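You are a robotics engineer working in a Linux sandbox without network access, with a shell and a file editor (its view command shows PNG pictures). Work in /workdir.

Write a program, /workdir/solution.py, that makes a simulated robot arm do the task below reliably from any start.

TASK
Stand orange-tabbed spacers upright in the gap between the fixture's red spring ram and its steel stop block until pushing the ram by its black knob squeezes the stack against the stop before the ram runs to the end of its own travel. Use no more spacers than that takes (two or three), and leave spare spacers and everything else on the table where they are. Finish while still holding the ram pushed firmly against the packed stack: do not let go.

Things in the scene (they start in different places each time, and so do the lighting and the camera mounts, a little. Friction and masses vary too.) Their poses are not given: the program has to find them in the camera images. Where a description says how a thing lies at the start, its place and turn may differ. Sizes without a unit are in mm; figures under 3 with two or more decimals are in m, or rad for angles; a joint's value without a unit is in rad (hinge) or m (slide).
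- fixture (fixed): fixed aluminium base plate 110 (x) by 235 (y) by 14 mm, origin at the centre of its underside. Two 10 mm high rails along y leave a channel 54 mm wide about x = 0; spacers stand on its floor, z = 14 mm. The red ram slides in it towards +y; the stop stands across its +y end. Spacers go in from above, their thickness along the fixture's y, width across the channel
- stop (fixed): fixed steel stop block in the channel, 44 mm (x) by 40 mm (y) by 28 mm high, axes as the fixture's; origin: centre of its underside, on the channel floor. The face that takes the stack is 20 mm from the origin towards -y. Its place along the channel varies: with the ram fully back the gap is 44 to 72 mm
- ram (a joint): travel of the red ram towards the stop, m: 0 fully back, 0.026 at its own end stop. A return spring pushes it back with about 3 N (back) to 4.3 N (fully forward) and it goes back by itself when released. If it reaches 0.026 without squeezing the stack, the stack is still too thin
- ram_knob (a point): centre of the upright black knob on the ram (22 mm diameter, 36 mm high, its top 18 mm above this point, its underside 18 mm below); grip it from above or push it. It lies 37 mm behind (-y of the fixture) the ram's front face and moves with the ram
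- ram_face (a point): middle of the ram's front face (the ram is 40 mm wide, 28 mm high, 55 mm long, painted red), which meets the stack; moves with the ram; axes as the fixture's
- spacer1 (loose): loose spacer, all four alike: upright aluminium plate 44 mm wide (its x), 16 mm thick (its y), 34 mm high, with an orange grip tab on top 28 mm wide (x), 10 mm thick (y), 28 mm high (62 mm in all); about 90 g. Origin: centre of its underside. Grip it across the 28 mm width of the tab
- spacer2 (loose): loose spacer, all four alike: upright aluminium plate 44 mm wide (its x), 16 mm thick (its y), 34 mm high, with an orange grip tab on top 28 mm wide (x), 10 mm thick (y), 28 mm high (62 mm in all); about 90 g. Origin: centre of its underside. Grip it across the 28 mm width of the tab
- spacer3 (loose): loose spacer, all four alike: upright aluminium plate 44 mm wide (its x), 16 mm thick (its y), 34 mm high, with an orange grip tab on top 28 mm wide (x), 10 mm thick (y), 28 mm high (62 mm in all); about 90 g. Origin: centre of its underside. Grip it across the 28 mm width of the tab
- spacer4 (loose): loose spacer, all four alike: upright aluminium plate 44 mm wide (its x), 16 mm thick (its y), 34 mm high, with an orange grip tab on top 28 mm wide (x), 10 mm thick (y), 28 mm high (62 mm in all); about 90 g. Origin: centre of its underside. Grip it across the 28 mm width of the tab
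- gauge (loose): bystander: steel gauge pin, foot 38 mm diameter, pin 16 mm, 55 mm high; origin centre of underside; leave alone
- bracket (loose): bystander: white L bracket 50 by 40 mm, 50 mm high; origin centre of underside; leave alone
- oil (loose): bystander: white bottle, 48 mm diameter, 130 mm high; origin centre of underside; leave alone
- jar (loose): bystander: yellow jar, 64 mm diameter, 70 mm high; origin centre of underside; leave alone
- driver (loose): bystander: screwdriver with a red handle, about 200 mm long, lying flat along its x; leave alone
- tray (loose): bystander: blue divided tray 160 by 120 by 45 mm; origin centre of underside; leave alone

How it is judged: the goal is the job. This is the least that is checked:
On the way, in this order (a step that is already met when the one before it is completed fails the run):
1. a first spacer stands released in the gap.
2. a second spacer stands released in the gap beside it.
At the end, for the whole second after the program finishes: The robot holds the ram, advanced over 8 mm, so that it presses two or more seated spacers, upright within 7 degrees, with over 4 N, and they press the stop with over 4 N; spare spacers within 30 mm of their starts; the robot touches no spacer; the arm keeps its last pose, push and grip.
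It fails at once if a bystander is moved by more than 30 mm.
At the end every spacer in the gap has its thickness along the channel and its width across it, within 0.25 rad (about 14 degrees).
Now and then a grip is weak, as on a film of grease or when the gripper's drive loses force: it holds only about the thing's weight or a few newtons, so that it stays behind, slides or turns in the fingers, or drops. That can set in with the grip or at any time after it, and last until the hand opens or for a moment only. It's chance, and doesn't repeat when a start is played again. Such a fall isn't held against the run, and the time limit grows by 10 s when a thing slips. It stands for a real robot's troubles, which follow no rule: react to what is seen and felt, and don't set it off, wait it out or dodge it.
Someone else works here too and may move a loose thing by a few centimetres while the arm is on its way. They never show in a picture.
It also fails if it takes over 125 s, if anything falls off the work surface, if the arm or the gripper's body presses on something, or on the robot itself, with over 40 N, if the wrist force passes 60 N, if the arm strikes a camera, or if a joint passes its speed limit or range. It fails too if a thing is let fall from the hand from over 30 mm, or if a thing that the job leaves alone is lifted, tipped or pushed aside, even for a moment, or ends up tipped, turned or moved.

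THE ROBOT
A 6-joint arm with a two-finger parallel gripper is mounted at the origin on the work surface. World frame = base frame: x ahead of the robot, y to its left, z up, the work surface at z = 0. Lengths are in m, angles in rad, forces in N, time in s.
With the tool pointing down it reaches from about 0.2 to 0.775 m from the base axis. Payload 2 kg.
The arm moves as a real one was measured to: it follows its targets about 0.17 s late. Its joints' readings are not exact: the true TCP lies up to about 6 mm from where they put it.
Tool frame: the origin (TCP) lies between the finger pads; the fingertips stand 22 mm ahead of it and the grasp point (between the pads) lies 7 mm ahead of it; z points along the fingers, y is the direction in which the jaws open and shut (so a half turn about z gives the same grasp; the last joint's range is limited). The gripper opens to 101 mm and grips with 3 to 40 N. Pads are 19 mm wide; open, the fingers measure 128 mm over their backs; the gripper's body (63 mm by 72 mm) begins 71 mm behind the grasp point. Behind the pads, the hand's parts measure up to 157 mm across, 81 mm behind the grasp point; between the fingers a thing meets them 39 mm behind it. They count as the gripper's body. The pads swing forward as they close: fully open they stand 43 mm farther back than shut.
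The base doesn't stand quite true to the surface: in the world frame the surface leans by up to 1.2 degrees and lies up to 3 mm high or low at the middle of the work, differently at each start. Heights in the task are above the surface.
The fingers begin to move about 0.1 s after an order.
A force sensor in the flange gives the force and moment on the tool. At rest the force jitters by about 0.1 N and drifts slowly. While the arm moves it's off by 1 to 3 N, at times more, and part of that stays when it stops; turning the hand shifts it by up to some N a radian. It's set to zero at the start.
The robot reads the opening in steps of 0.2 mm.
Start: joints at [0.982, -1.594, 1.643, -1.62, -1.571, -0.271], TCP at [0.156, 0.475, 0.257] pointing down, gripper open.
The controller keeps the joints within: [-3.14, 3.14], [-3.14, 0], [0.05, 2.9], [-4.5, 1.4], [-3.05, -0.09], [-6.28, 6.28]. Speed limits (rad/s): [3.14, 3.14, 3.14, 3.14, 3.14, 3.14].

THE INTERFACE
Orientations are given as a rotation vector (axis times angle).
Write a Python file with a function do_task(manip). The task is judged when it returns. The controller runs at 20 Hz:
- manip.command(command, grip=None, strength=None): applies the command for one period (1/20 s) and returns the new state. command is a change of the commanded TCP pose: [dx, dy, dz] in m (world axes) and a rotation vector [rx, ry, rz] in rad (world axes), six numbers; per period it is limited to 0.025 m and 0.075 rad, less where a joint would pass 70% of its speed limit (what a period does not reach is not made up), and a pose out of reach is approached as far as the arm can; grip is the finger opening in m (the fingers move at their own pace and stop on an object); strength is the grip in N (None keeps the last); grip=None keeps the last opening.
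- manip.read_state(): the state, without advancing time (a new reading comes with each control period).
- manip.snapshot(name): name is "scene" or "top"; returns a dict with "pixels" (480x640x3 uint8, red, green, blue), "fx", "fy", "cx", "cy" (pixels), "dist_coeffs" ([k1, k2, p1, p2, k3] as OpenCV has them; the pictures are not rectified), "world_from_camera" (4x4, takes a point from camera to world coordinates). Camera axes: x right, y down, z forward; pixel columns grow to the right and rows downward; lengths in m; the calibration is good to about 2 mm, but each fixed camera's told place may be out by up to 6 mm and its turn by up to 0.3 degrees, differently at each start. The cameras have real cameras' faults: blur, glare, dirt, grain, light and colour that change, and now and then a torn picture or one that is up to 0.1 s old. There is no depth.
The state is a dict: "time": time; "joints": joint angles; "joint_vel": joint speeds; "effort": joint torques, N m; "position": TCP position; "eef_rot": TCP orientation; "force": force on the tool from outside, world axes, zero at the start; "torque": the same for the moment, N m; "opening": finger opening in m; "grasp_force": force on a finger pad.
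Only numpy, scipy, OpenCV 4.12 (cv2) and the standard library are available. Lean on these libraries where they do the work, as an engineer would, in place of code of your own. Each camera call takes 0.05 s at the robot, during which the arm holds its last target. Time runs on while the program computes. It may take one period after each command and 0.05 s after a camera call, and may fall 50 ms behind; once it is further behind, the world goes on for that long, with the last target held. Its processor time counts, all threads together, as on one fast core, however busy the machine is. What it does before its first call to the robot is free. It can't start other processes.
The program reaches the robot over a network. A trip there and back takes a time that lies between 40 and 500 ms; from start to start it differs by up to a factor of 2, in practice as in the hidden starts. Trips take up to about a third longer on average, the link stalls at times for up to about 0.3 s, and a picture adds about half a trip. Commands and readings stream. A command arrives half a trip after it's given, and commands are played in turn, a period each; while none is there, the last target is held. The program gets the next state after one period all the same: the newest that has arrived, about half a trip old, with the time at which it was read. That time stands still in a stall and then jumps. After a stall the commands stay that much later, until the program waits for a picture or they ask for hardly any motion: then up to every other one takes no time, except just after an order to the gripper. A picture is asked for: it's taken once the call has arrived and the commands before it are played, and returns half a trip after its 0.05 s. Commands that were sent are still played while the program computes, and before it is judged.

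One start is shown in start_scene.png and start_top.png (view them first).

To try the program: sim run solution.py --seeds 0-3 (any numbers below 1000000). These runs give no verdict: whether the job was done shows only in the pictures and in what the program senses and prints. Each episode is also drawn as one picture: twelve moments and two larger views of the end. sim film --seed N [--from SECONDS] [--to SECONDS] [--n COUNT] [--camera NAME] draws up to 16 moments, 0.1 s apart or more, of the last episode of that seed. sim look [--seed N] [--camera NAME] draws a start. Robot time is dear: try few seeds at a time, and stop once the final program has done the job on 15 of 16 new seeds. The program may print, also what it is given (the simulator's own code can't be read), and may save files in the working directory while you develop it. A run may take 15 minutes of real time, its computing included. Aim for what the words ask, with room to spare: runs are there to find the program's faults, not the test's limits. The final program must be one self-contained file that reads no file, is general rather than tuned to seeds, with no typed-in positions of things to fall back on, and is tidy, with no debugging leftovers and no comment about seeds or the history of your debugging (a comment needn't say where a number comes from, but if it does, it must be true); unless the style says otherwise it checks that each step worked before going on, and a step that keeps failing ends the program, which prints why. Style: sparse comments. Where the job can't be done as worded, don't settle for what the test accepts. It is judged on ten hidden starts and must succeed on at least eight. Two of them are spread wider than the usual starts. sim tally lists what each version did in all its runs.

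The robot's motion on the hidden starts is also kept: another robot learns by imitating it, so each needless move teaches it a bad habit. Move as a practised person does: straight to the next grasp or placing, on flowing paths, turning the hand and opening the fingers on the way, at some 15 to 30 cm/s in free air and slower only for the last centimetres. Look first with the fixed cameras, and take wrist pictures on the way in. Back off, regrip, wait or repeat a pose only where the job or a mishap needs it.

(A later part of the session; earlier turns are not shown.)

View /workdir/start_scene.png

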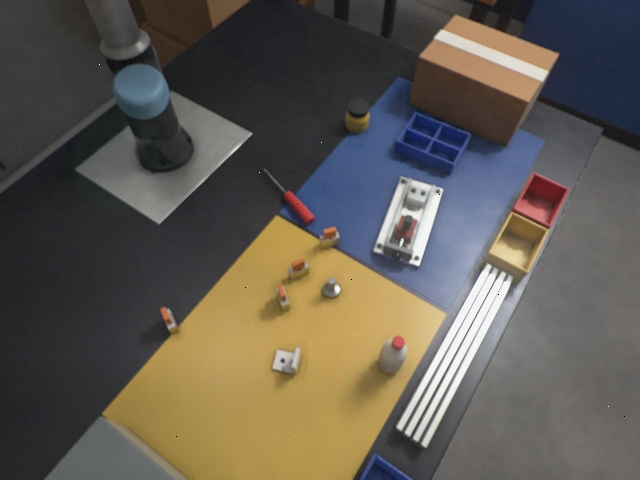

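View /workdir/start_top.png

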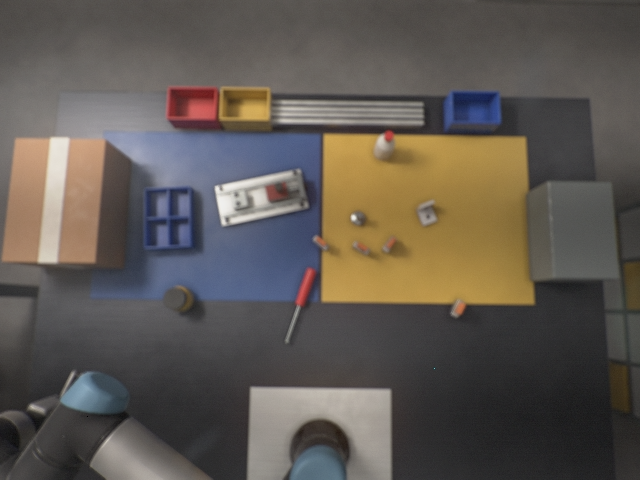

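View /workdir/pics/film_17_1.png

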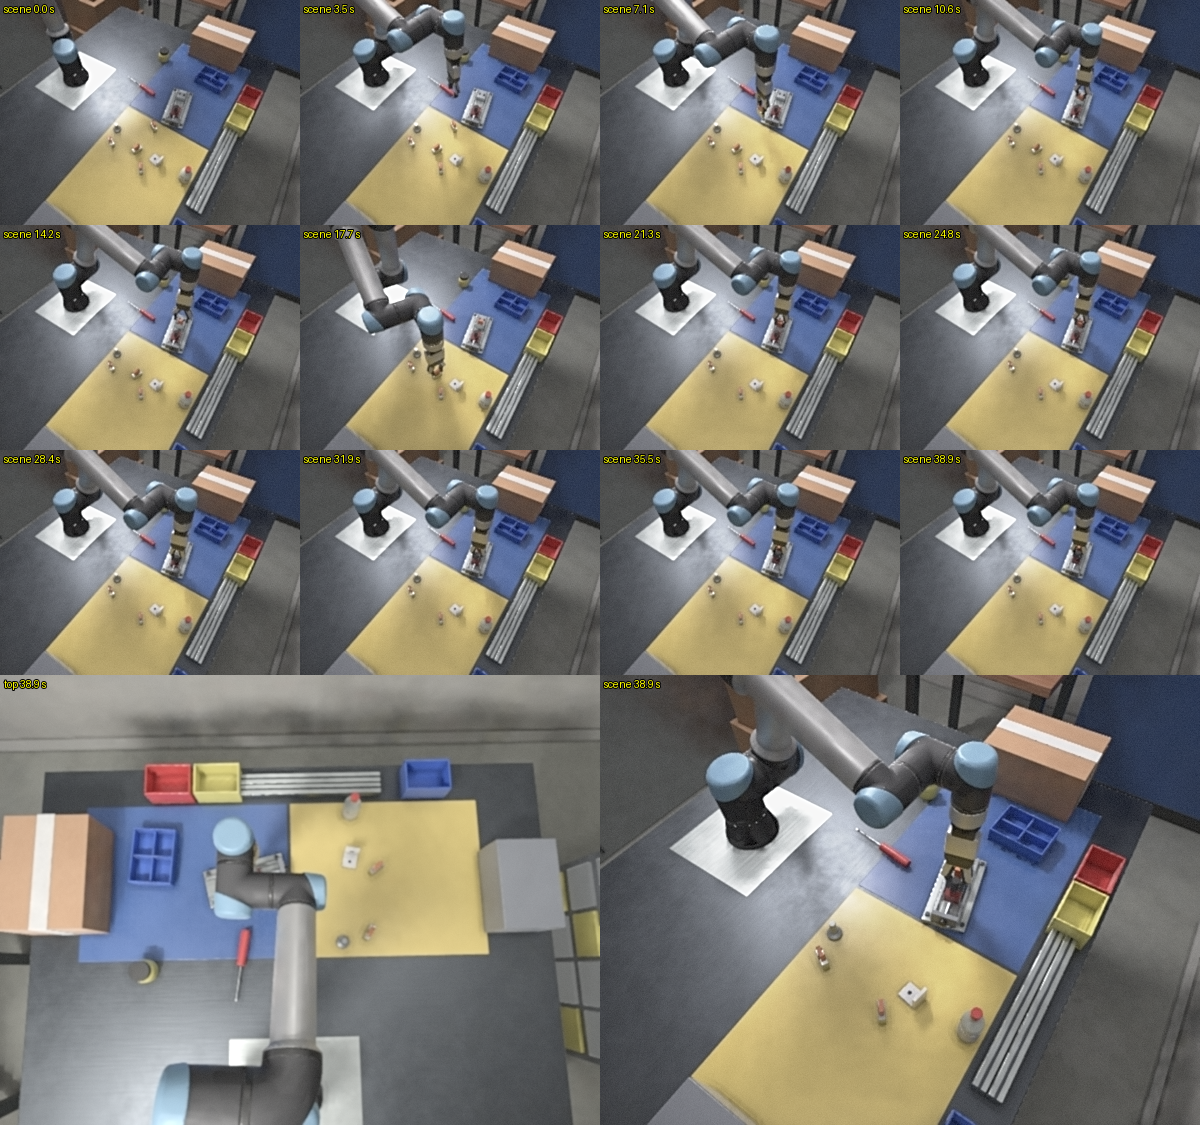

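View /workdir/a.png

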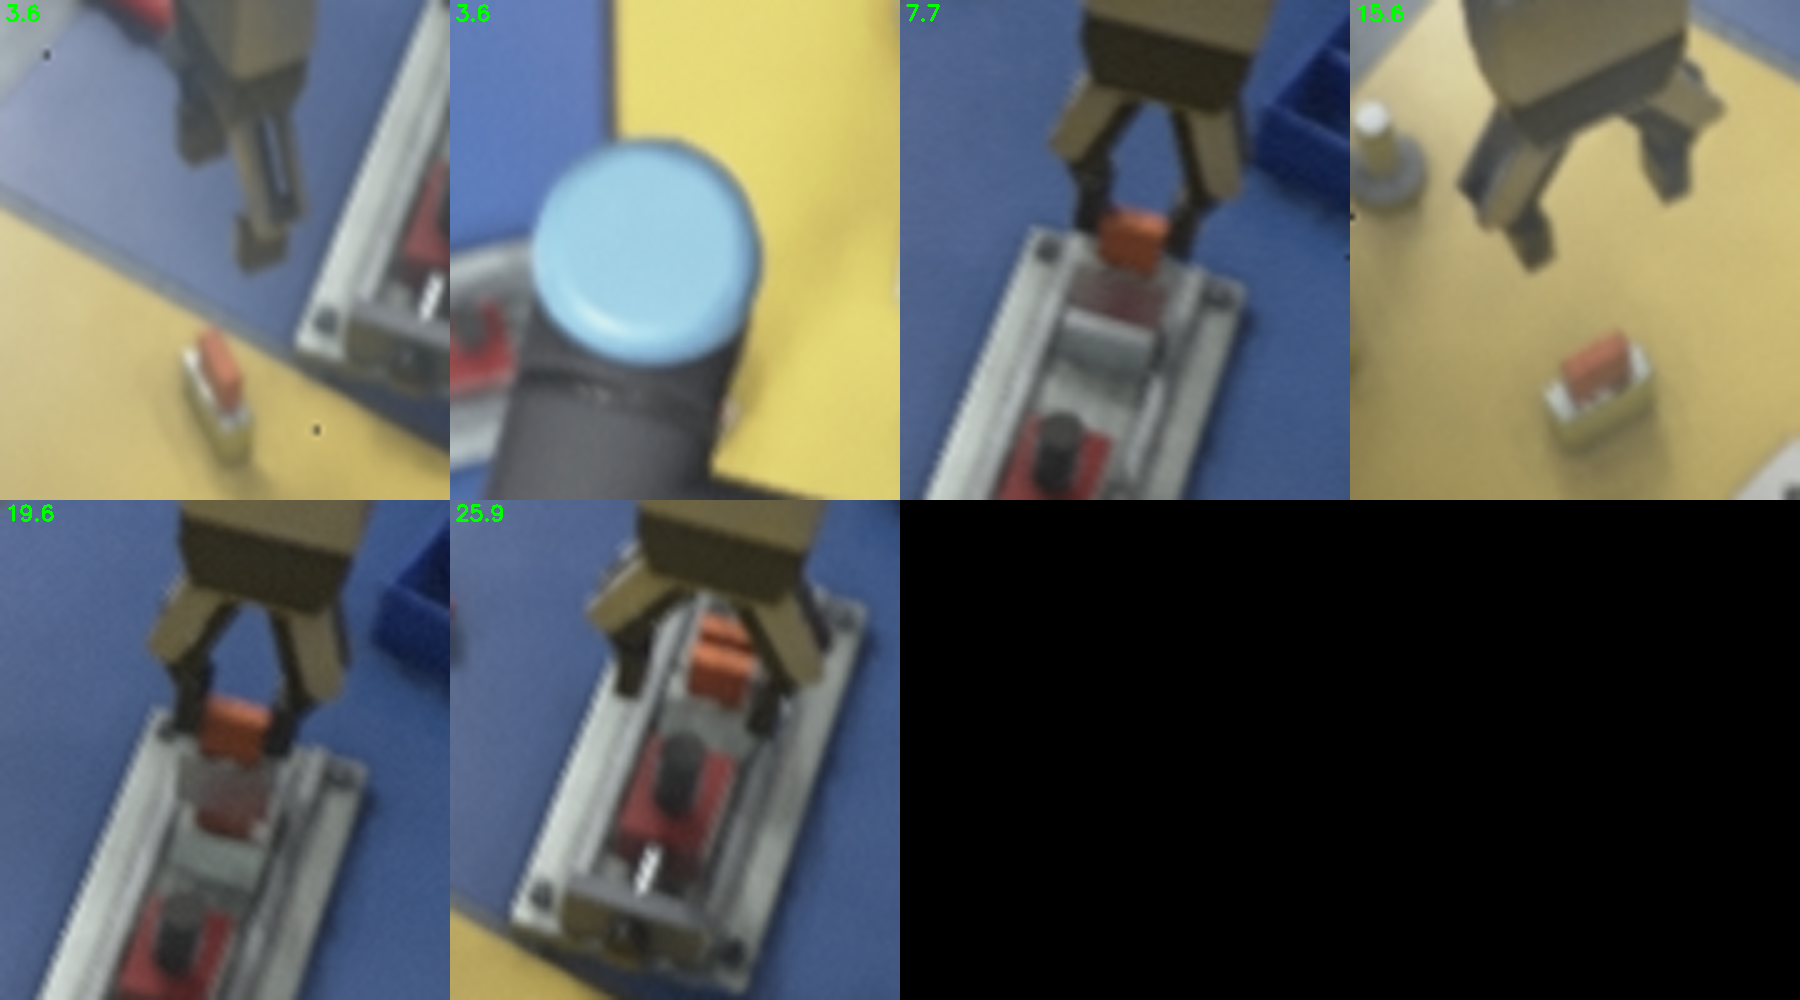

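```bash
cd /workdir; cat > vl.py <<'E'
import sys,pickle,numpy as np
np.set_printoptions(precision=1,suppress=True,linewidth=170)
log=pickle.load(open(sys.argv[1],'rb'));pos=None;a0,a1=map(float,sys.argv[2:4]);n=int(sys.argv[4]) if sys.argv[4:] else 1;t=0
for i,(k,a,r) in enumerate(log):
    if k=='read' and pos is None: pos=np.array(r['position'])
    if k=='cmd': pos=pos+a[0][:3]
    if k=='snap':
        if a0<t<a1: print('SNAP',a)
        continue
    t=r['time']
    if a0<t<a1 and (i%n==0 or k!='cmd' or a[1] is not None): print(k,'%.2f'%t,pos*1e3,(r['position']-pos)*1e3,r['force'],'%.1f %.1f'%(r['opening']*1e3,r['grasp_force']),a[1:] if a else '')
E
python3 vl.py data/run_3644467.pkl 4.6 9.4
```

```text
cmd 4.66 [548.8 -21.1 120.9] [-3.   4.5  4.4] [-1.1 -0.  -0.5] 46.0 0.0 (None, None)
cmd 4.70 [551.3 -24.9 117.2] [-5.6  8.3  8.1] [-1.5 -0.  -0.3] 46.0 0.0 (None, None)
cmd 4.76 [554.1 -29.  113.2] [-8.4 12.5 12.1] [-0.8 -0.  -0.3] 46.0 0.0 (None, None)
cmd 4.80 [556.9 -33.2 109.1] [-11.2  16.6  16.1] [-0.9  0.5 -0.1] 46.0 0.0 (None, None)
cmd 4.85 [559.4 -37.  104.7] [-13.7  20.4  20.5] [-0.8  0.2 -0.2] 46.0 0.0 (None, None)
cmd 4.91 [561.3 -39.8  99.5] [-15.3  22.9  25.4] [-1.5  0.2  0. ] 46.0 0.0 (None, None)
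cmd 4.96 [562.2 -41.1  93.9] [-15.7  23.5  30.4] [-1.8 -0.2  0.3] 46.0 0.0 (None, None)
cmd 5.01 [562.5 -41.5  88.5] [-14.8  22.3  34.2] [-1.5  0.5  0.7] 46.0 0.0 (None, None)
cmd 5.04 [562.5 -41.5  83.5] [-13.8  20.7  37.7] [-1.6  0.8  1. ] 46.0 0.0 (None, None)
cmd 5.11 [562.5 -41.5  78.5] [-11.1  16.8  38.9] [-0.8  0.2  0.8] 46.0 0.0 (None, None)
cmd 5.15 [562.5 -41.5  73.5] [-9.1 13.8 41. ] [-1.  -0.2  1. ] 46.0 0.0 (None, None)
cmd 5.21 [562.5 -41.5  68.5] [-6.3  9.7 41.4] [-0.4 -0.1  0.4] 46.0 0.0 (None, None)
cmd 5.26 [562.5 -41.5  64.2] [-4.2  6.5 41.3] [-0.8  0.3 -0.4] 46.0 0.0 (None, None)
cmd 5.31 [562.5 -41.5  61.7] [-2.6  4.  38.9] [-1.  -0.3  0.5] 46.0 0.0 (None, None)
cmd 5.36 [562.5 -41.5  61. ] [-1.5  2.3 34.5] [-0.6 -1.1  0.3] 46.0 0.0 (None, None)
cmd 5.41 [562.5 -41.5  61. ] [-0.8  1.3 29.4] [-1.2 -1.  -0.3] 46.0 0.0 (None, None)
cmd 5.46 [562.5 -41.5  61. ] [-0.4  0.7 24.3] [-0.6 -0.3  0.2] 46.0 0.0 (0.015, 25)
cmd 5.49 [562.5 -41.5  61. ] [-0.3  0.5 21. ] [-0.3 -0.3  0.1] 46.0 0.0 (None, None)
cmd 5.56 [562.5 -41.5  61. ] [-0.1  0.2 14.3] [ 0.2 -0.5  0.6] 46.0 0.0 (None, None)
cmd 5.61 [562.5 -41.5  61. ] [-0.1  0.1  9.8] [-0.9  0.1 -0.2] 46.0 0.0 (None, None)
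cmd 5.65 [562.5 -41.5  61. ] [-0.1  0.1  6.7] [-0.6 -0.1 -1. ] 46.0 0.0 (None, None)
cmd 5.71 [562.5 -41.5  61. ] [-0.1  0.1  3.6] [-0.9 -0.5 -0.8] 46.0 0.0 (None, None)
cmd 5.76 [562.5 -41.5  61. ] [-0.1  0.   2. ] [-0.9 -0.1 -0. ] 46.0 0.0 (None, None)
cmd 5.81 [562.5 -41.5  61. ] [-0.1  0.   1.1] [-1.  -0.6 -0.1] 42.1 0.0 (None, None)
cmd 5.86 [562.5 -41.5  61. ] [-0.1  0.   0.6] [-0.7 -0.7 -0.1] 35.6 0.0 (None, None)
cmd 5.91 [562.5 -41.5  61. ] [-0.   0.   0.3] [-1.  -0.  -0.1] 29.4 0.0 (None, None)
cmd 5.96 [562.5 -41.5  61. ] [ 0.2 -0.1  0.5] [-1.  -0.3  4.9] 26.9 22.4 (None, None)
cmd 5.99 [562.5 -41.5  61.4] [ 0.2 -0.1  0.1] [-2.  -0.1  5.7] 26.9 22.5 (None, None)
cmd 6.06 [562.5 -41.5  62.9] [ 0.3 -0.1 -1.4] [-1.8 -0.2  6. ] 26.9 22.5 (None, None)
cmd 6.11 [562.5 -41.5  66.5] [ 0.3 -0.1 -5. ] [-2.   0.1  6.6] 26.9 22.5 (None, None)
cmd 6.16 [562.5 -41.5  73. ] [  0.3  -0.1 -11.5] [-1.6 -0.1  6.5] 26.9 22.5 (None, None)
cmd 6.20 [562.5 -41.5  82.2] [  0.3  -0.1 -20.7] [-2.   0.3  6.8] 26.9 22.5 (None, None)
cmd 6.26 [562.5 -41.5  93.5] [  0.3  -0.1 -32. ] [-2.2  0.2  6.3] 26.9 22.5 (None, None)
cmd 6.31 [562.5 -41.5 106. ] [  0.3  -0.1 -44.5] [-1.4 -0.2  5.6] 26.9 22.4 (None, None)
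cmd 6.36 [562.5 -41.5 118.6] [  0.1  -0.  -56.9] [-0.7 -0.1  0.1] 26.9 22.2 (None, None)
cmd 6.40 [562.5 -41.2 129.9] [ -0.1  -0.3 -67.8] [-1.2 -0.1 -0.8] 26.9 22.5 (None, None)
cmd 6.46 [562.8 -39.6 139.1] [ -0.5  -1.8 -74.8] [-1.  -0.3 -2. ] 26.9 22.4 (None, None)
cmd 6.51 [563.4 -35.9 145.5] [ -1.2  -5.6 -77.4] [-0.2 -0.6 -2. ] 26.9 22.4 (None, None)
cmd 6.56 [564.5 -29.3 149.1] [ -2.3 -12.1 -75. ] [-0.7  0.2 -2.1] 26.9 22.4 (None, None)
cmd 6.61 [566.1 -19.9 150.6] [ -3.8 -21.6 -68.3] [-1.1 -0.1 -2.7] 26.9 22.4 (None, None)
cmd 6.66 [568.   -8.3 150.8] [ -5.5 -33.2 -58.7] [-1.5 -1.  -2. ] 26.9 22.5 (None, None)
cmd 6.71 [570.2   4.5 150.8] [ -7.5 -46.  -47.7] [-2.1 -1.7  0.1] 26.9 22.5 (None, None)
cmd 6.76 [572.4  17.6 150.7] [ -9.5 -58.9 -36.6] [-0.6 -0.8 -0.1] 26.9 22.5 (None, None)
cmd 6.80 [574.6  30.8 150.6] [-11.4 -71.4 -27.9] [-1.3 -0.2 -1.9] 26.9 22.5 (None, None)
cmd 6.85 [576.8  43.9 150.5] [-13.3 -82.6 -18.9] [-1.  -0.6 -0.7] 26.9 22.5 (None, None)
cmd 6.91 [579.   57.1 150.5] [-14.7 -91.2 -10.8] [-1.7 -1.6 -0.5] 26.9 22.5 (None, None)
cmd 6.96 [581.2  70.2 150.4] [-15.9 -98.2  -6.2] [-2.  -0.7  0.1] 26.9 22.5 (None, None)
cmd 7.01 [583.4  83.4 150.3] [ -16.7 -102.9   -3.3] [-1.6 -1.7 -0.6] 26.9 22.5 (None, None)
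cmd 7.06 [585.6  96.5 150.2] [ -17.3 -106.    -1.6] [-0.5 -1.3 -0.9] 26.9 22.5 (None, None)
cmd 7.11 [587.8 109.6 150.2] [ -17.6 -107.7   -0.6] [-0.7  1.1  0. ] 26.9 22.5 (None, None)
cmd 7.16 [590.  122.4 150.1] [ -17.7 -108.4   -0.1] [-1.   1.4 -1.1] 26.9 22.5 (None, None)
cmd 7.20 [591.9 134.  150. ] [ -17.9 -109.6    0.2] [-1.1  0.2 -1.3] 26.9 22.5 (None, None)
cmd 7.26 [593.5 143.4 150. ] [ -16.9 -104.     0.4] [ 0.3 -0.9 -1.1] 26.9 22.4 (None, None)
cmd 7.29 [594.6 150.  149.9] [ -16.6 -102.     0.4] [ 0.5 -1.6 -1.1] 26.9 22.4 (None, None)
cmd 7.36 [595.2 153.8 149.9] [-14.3 -88.4   0.4] [-1.4  0.   0.2] 26.9 22.4 (None, None)
cmd 7.41 [595.5 155.3 149.9] [-12.3 -76.8   0.4] [ 0.  -0.7 -0.2] 26.9 22.4 (None, None)
cmd 7.46 [595.6 155.6 149.9] [-10.2 -64.1   0.4] [1.6 0.2 0.7] 26.9 22.4 (None, None)
cmd 7.51 [595.6 155.6 149.9] [ -8.  -51.3   0.3] [ 0.7 -0.3  0.1] 26.9 22.4 (None, None)
cmd 7.55 [595.6 155.6 149.9] [ -6.3 -41.    0.2] [ 0.5  0.2 -0.6] 26.9 22.4 (None, None)
cmd 7.61 [595.6 155.6 149.9] [ -4.3 -28.1   0.1] [ 0.9  2.  -1.6] 26.9 22.4 (None, None)
cmd 7.66 [595.6 155.6 149.9] [ -2.9 -18.9   0.1] [ 0.2  1.4 -0.2] 26.9 22.4 (None, None)
SNAP scene
read 8.08 [595.6 155.6 149.9] [-0.1 -0.2 -0.1] [ 1.5  1.3 -0.3] 26.9 22.5 
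cmd 8.19 [594.9 156.  147.9] [ 0.6 -0.4  1.9] [ 1.3  1.8 -0.5] 26.9 22.5 (None, None)
cmd 8.24 [593.1 156.9 141.4] [ 2.4 -1.3  8.4] [ 1.3  1.3 -0.4] 26.9 22.5 (None, None)
cmd 8.29 [590.6 158.1 131.5] [ 4.9 -2.5 18.3] [ 1.4  1.6 -0.3] 26.9 22.5 (None, None)
cmd 8.34 [588.7 159.1 121.7] [ 6.8 -3.4 28.1] [ 1.9  1.3 -0.4] 26.9 22.5 (None, None)
cmd 8.38 [588.  159.4 114.6] [ 7.5 -3.7 35.2] [ 1.5  1.5 -0.4] 26.9 22.5 (None, None)
cmd 8.44 [587.9 159.4 109.1] [ 7.6 -3.7 40.7] [ 1.2  1.6 -0.3] 26.9 22.5 (None, None)
cmd 8.49 [587.8 159.4 103.5] [ 7.7 -3.7 46. ] [ 2.   1.5 -0. ] 26.9 22.5 (None, None)
cmd 8.53 [587.7 159.4  97.9] [ 7.5 -3.5 50.4] [1.2 1.5 0.5] 26.9 22.5 (None, None)
cmd 8.57 [587.6 159.4  92.4] [ 7.  -3.1 53.4] [1.9 1.4 0.3] 26.9 22.5 (None, None)
cmd 8.64 [587.6 159.4  87.3] [ 5.2 -2.2 50.9] [0.9 1.6 0.1] 26.9 22.5 (None, None)
cmd 8.69 [587.5 159.4  83.6] [ 3.7 -1.4 47.3] [ 0.9  1.8 -1.1] 26.9 22.5 (None, None)
cmd 8.74 [587.5 159.4  81.7] [ 2.4 -0.8 42. ] [ 1.4  1.5 -1.1] 26.9 22.5 (None, None)
cmd 8.79 [587.5 159.4  81.3] [ 1.6 -0.5 35.8] [ 1.5  2.  -0.8] 26.9 22.5 (None, None)
cmd 8.83 [587.5 159.4  81.3] [ 1.1 -0.3 30.6] [ 1.4  1.5 -0.3] 26.9 22.5 (None, None)
cmd 8.88 [587.5 159.4  81.3] [ 0.8 -0.1 24.6] [ 1.1  1.3 -0.7] 26.9 22.5 (None, None)
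cmd 8.93 [587.5 159.4  81.3] [ 0.6 -0.1 18.9] [ 0.7  1.9 -1.6] 26.9 22.5 (None, None)
cmd 8.98 [587.5 159.4  81.3] [ 0.3 -0.  13.5] [ 1.3  1.8 -0.9] 26.9 22.5 (None, None)
cmd 9.04 [587.5 159.4  81.3] [ 0.1 -0.   8.2] [ 1.6  1.6 -1.5] 26.9 22.5 (None, None)
cmd 9.09 [587.5 159.4  81.3] [-0.  -0.   4.9] [ 1.2  1.6 -1.3] 26.9 22.5 (None, None)
cmd 9.13 [587.5 159.4  81.3] [-0.1 -0.   3.1] [ 1.1  1.8 -0.6] 26.9 22.5 (None, None)
cmd 9.18 [587.5 159.4  81.3] [-0.1 -0.   1.7] [ 1.7  1.8 -0.5] 26.9 22.5 (None, None)
cmd 9.24 [587.5 159.4  81.3] [-0.1 -0.   0.8] [ 1.3  2.2 -0.5] 26.9 22.5 (None, None)
cmd 9.29 [587.5 159.4  81.3] [-0.1 -0.   0.4] [ 1.   2.8 -0.5] 26.9 22.5 (None, None)
cmd 9.33 [587.5 159.4  81.3] [-0.1 -0.   0.2] [ 1.4  2.2 -0.3] 26.9 22.5 (None, None)
cmd 9.39 [587.5 159.4  81.2] [-0.1 -0.   0.1] [ 1.1  2.2 -0.5] 26.9 22.5 (None, None)
```

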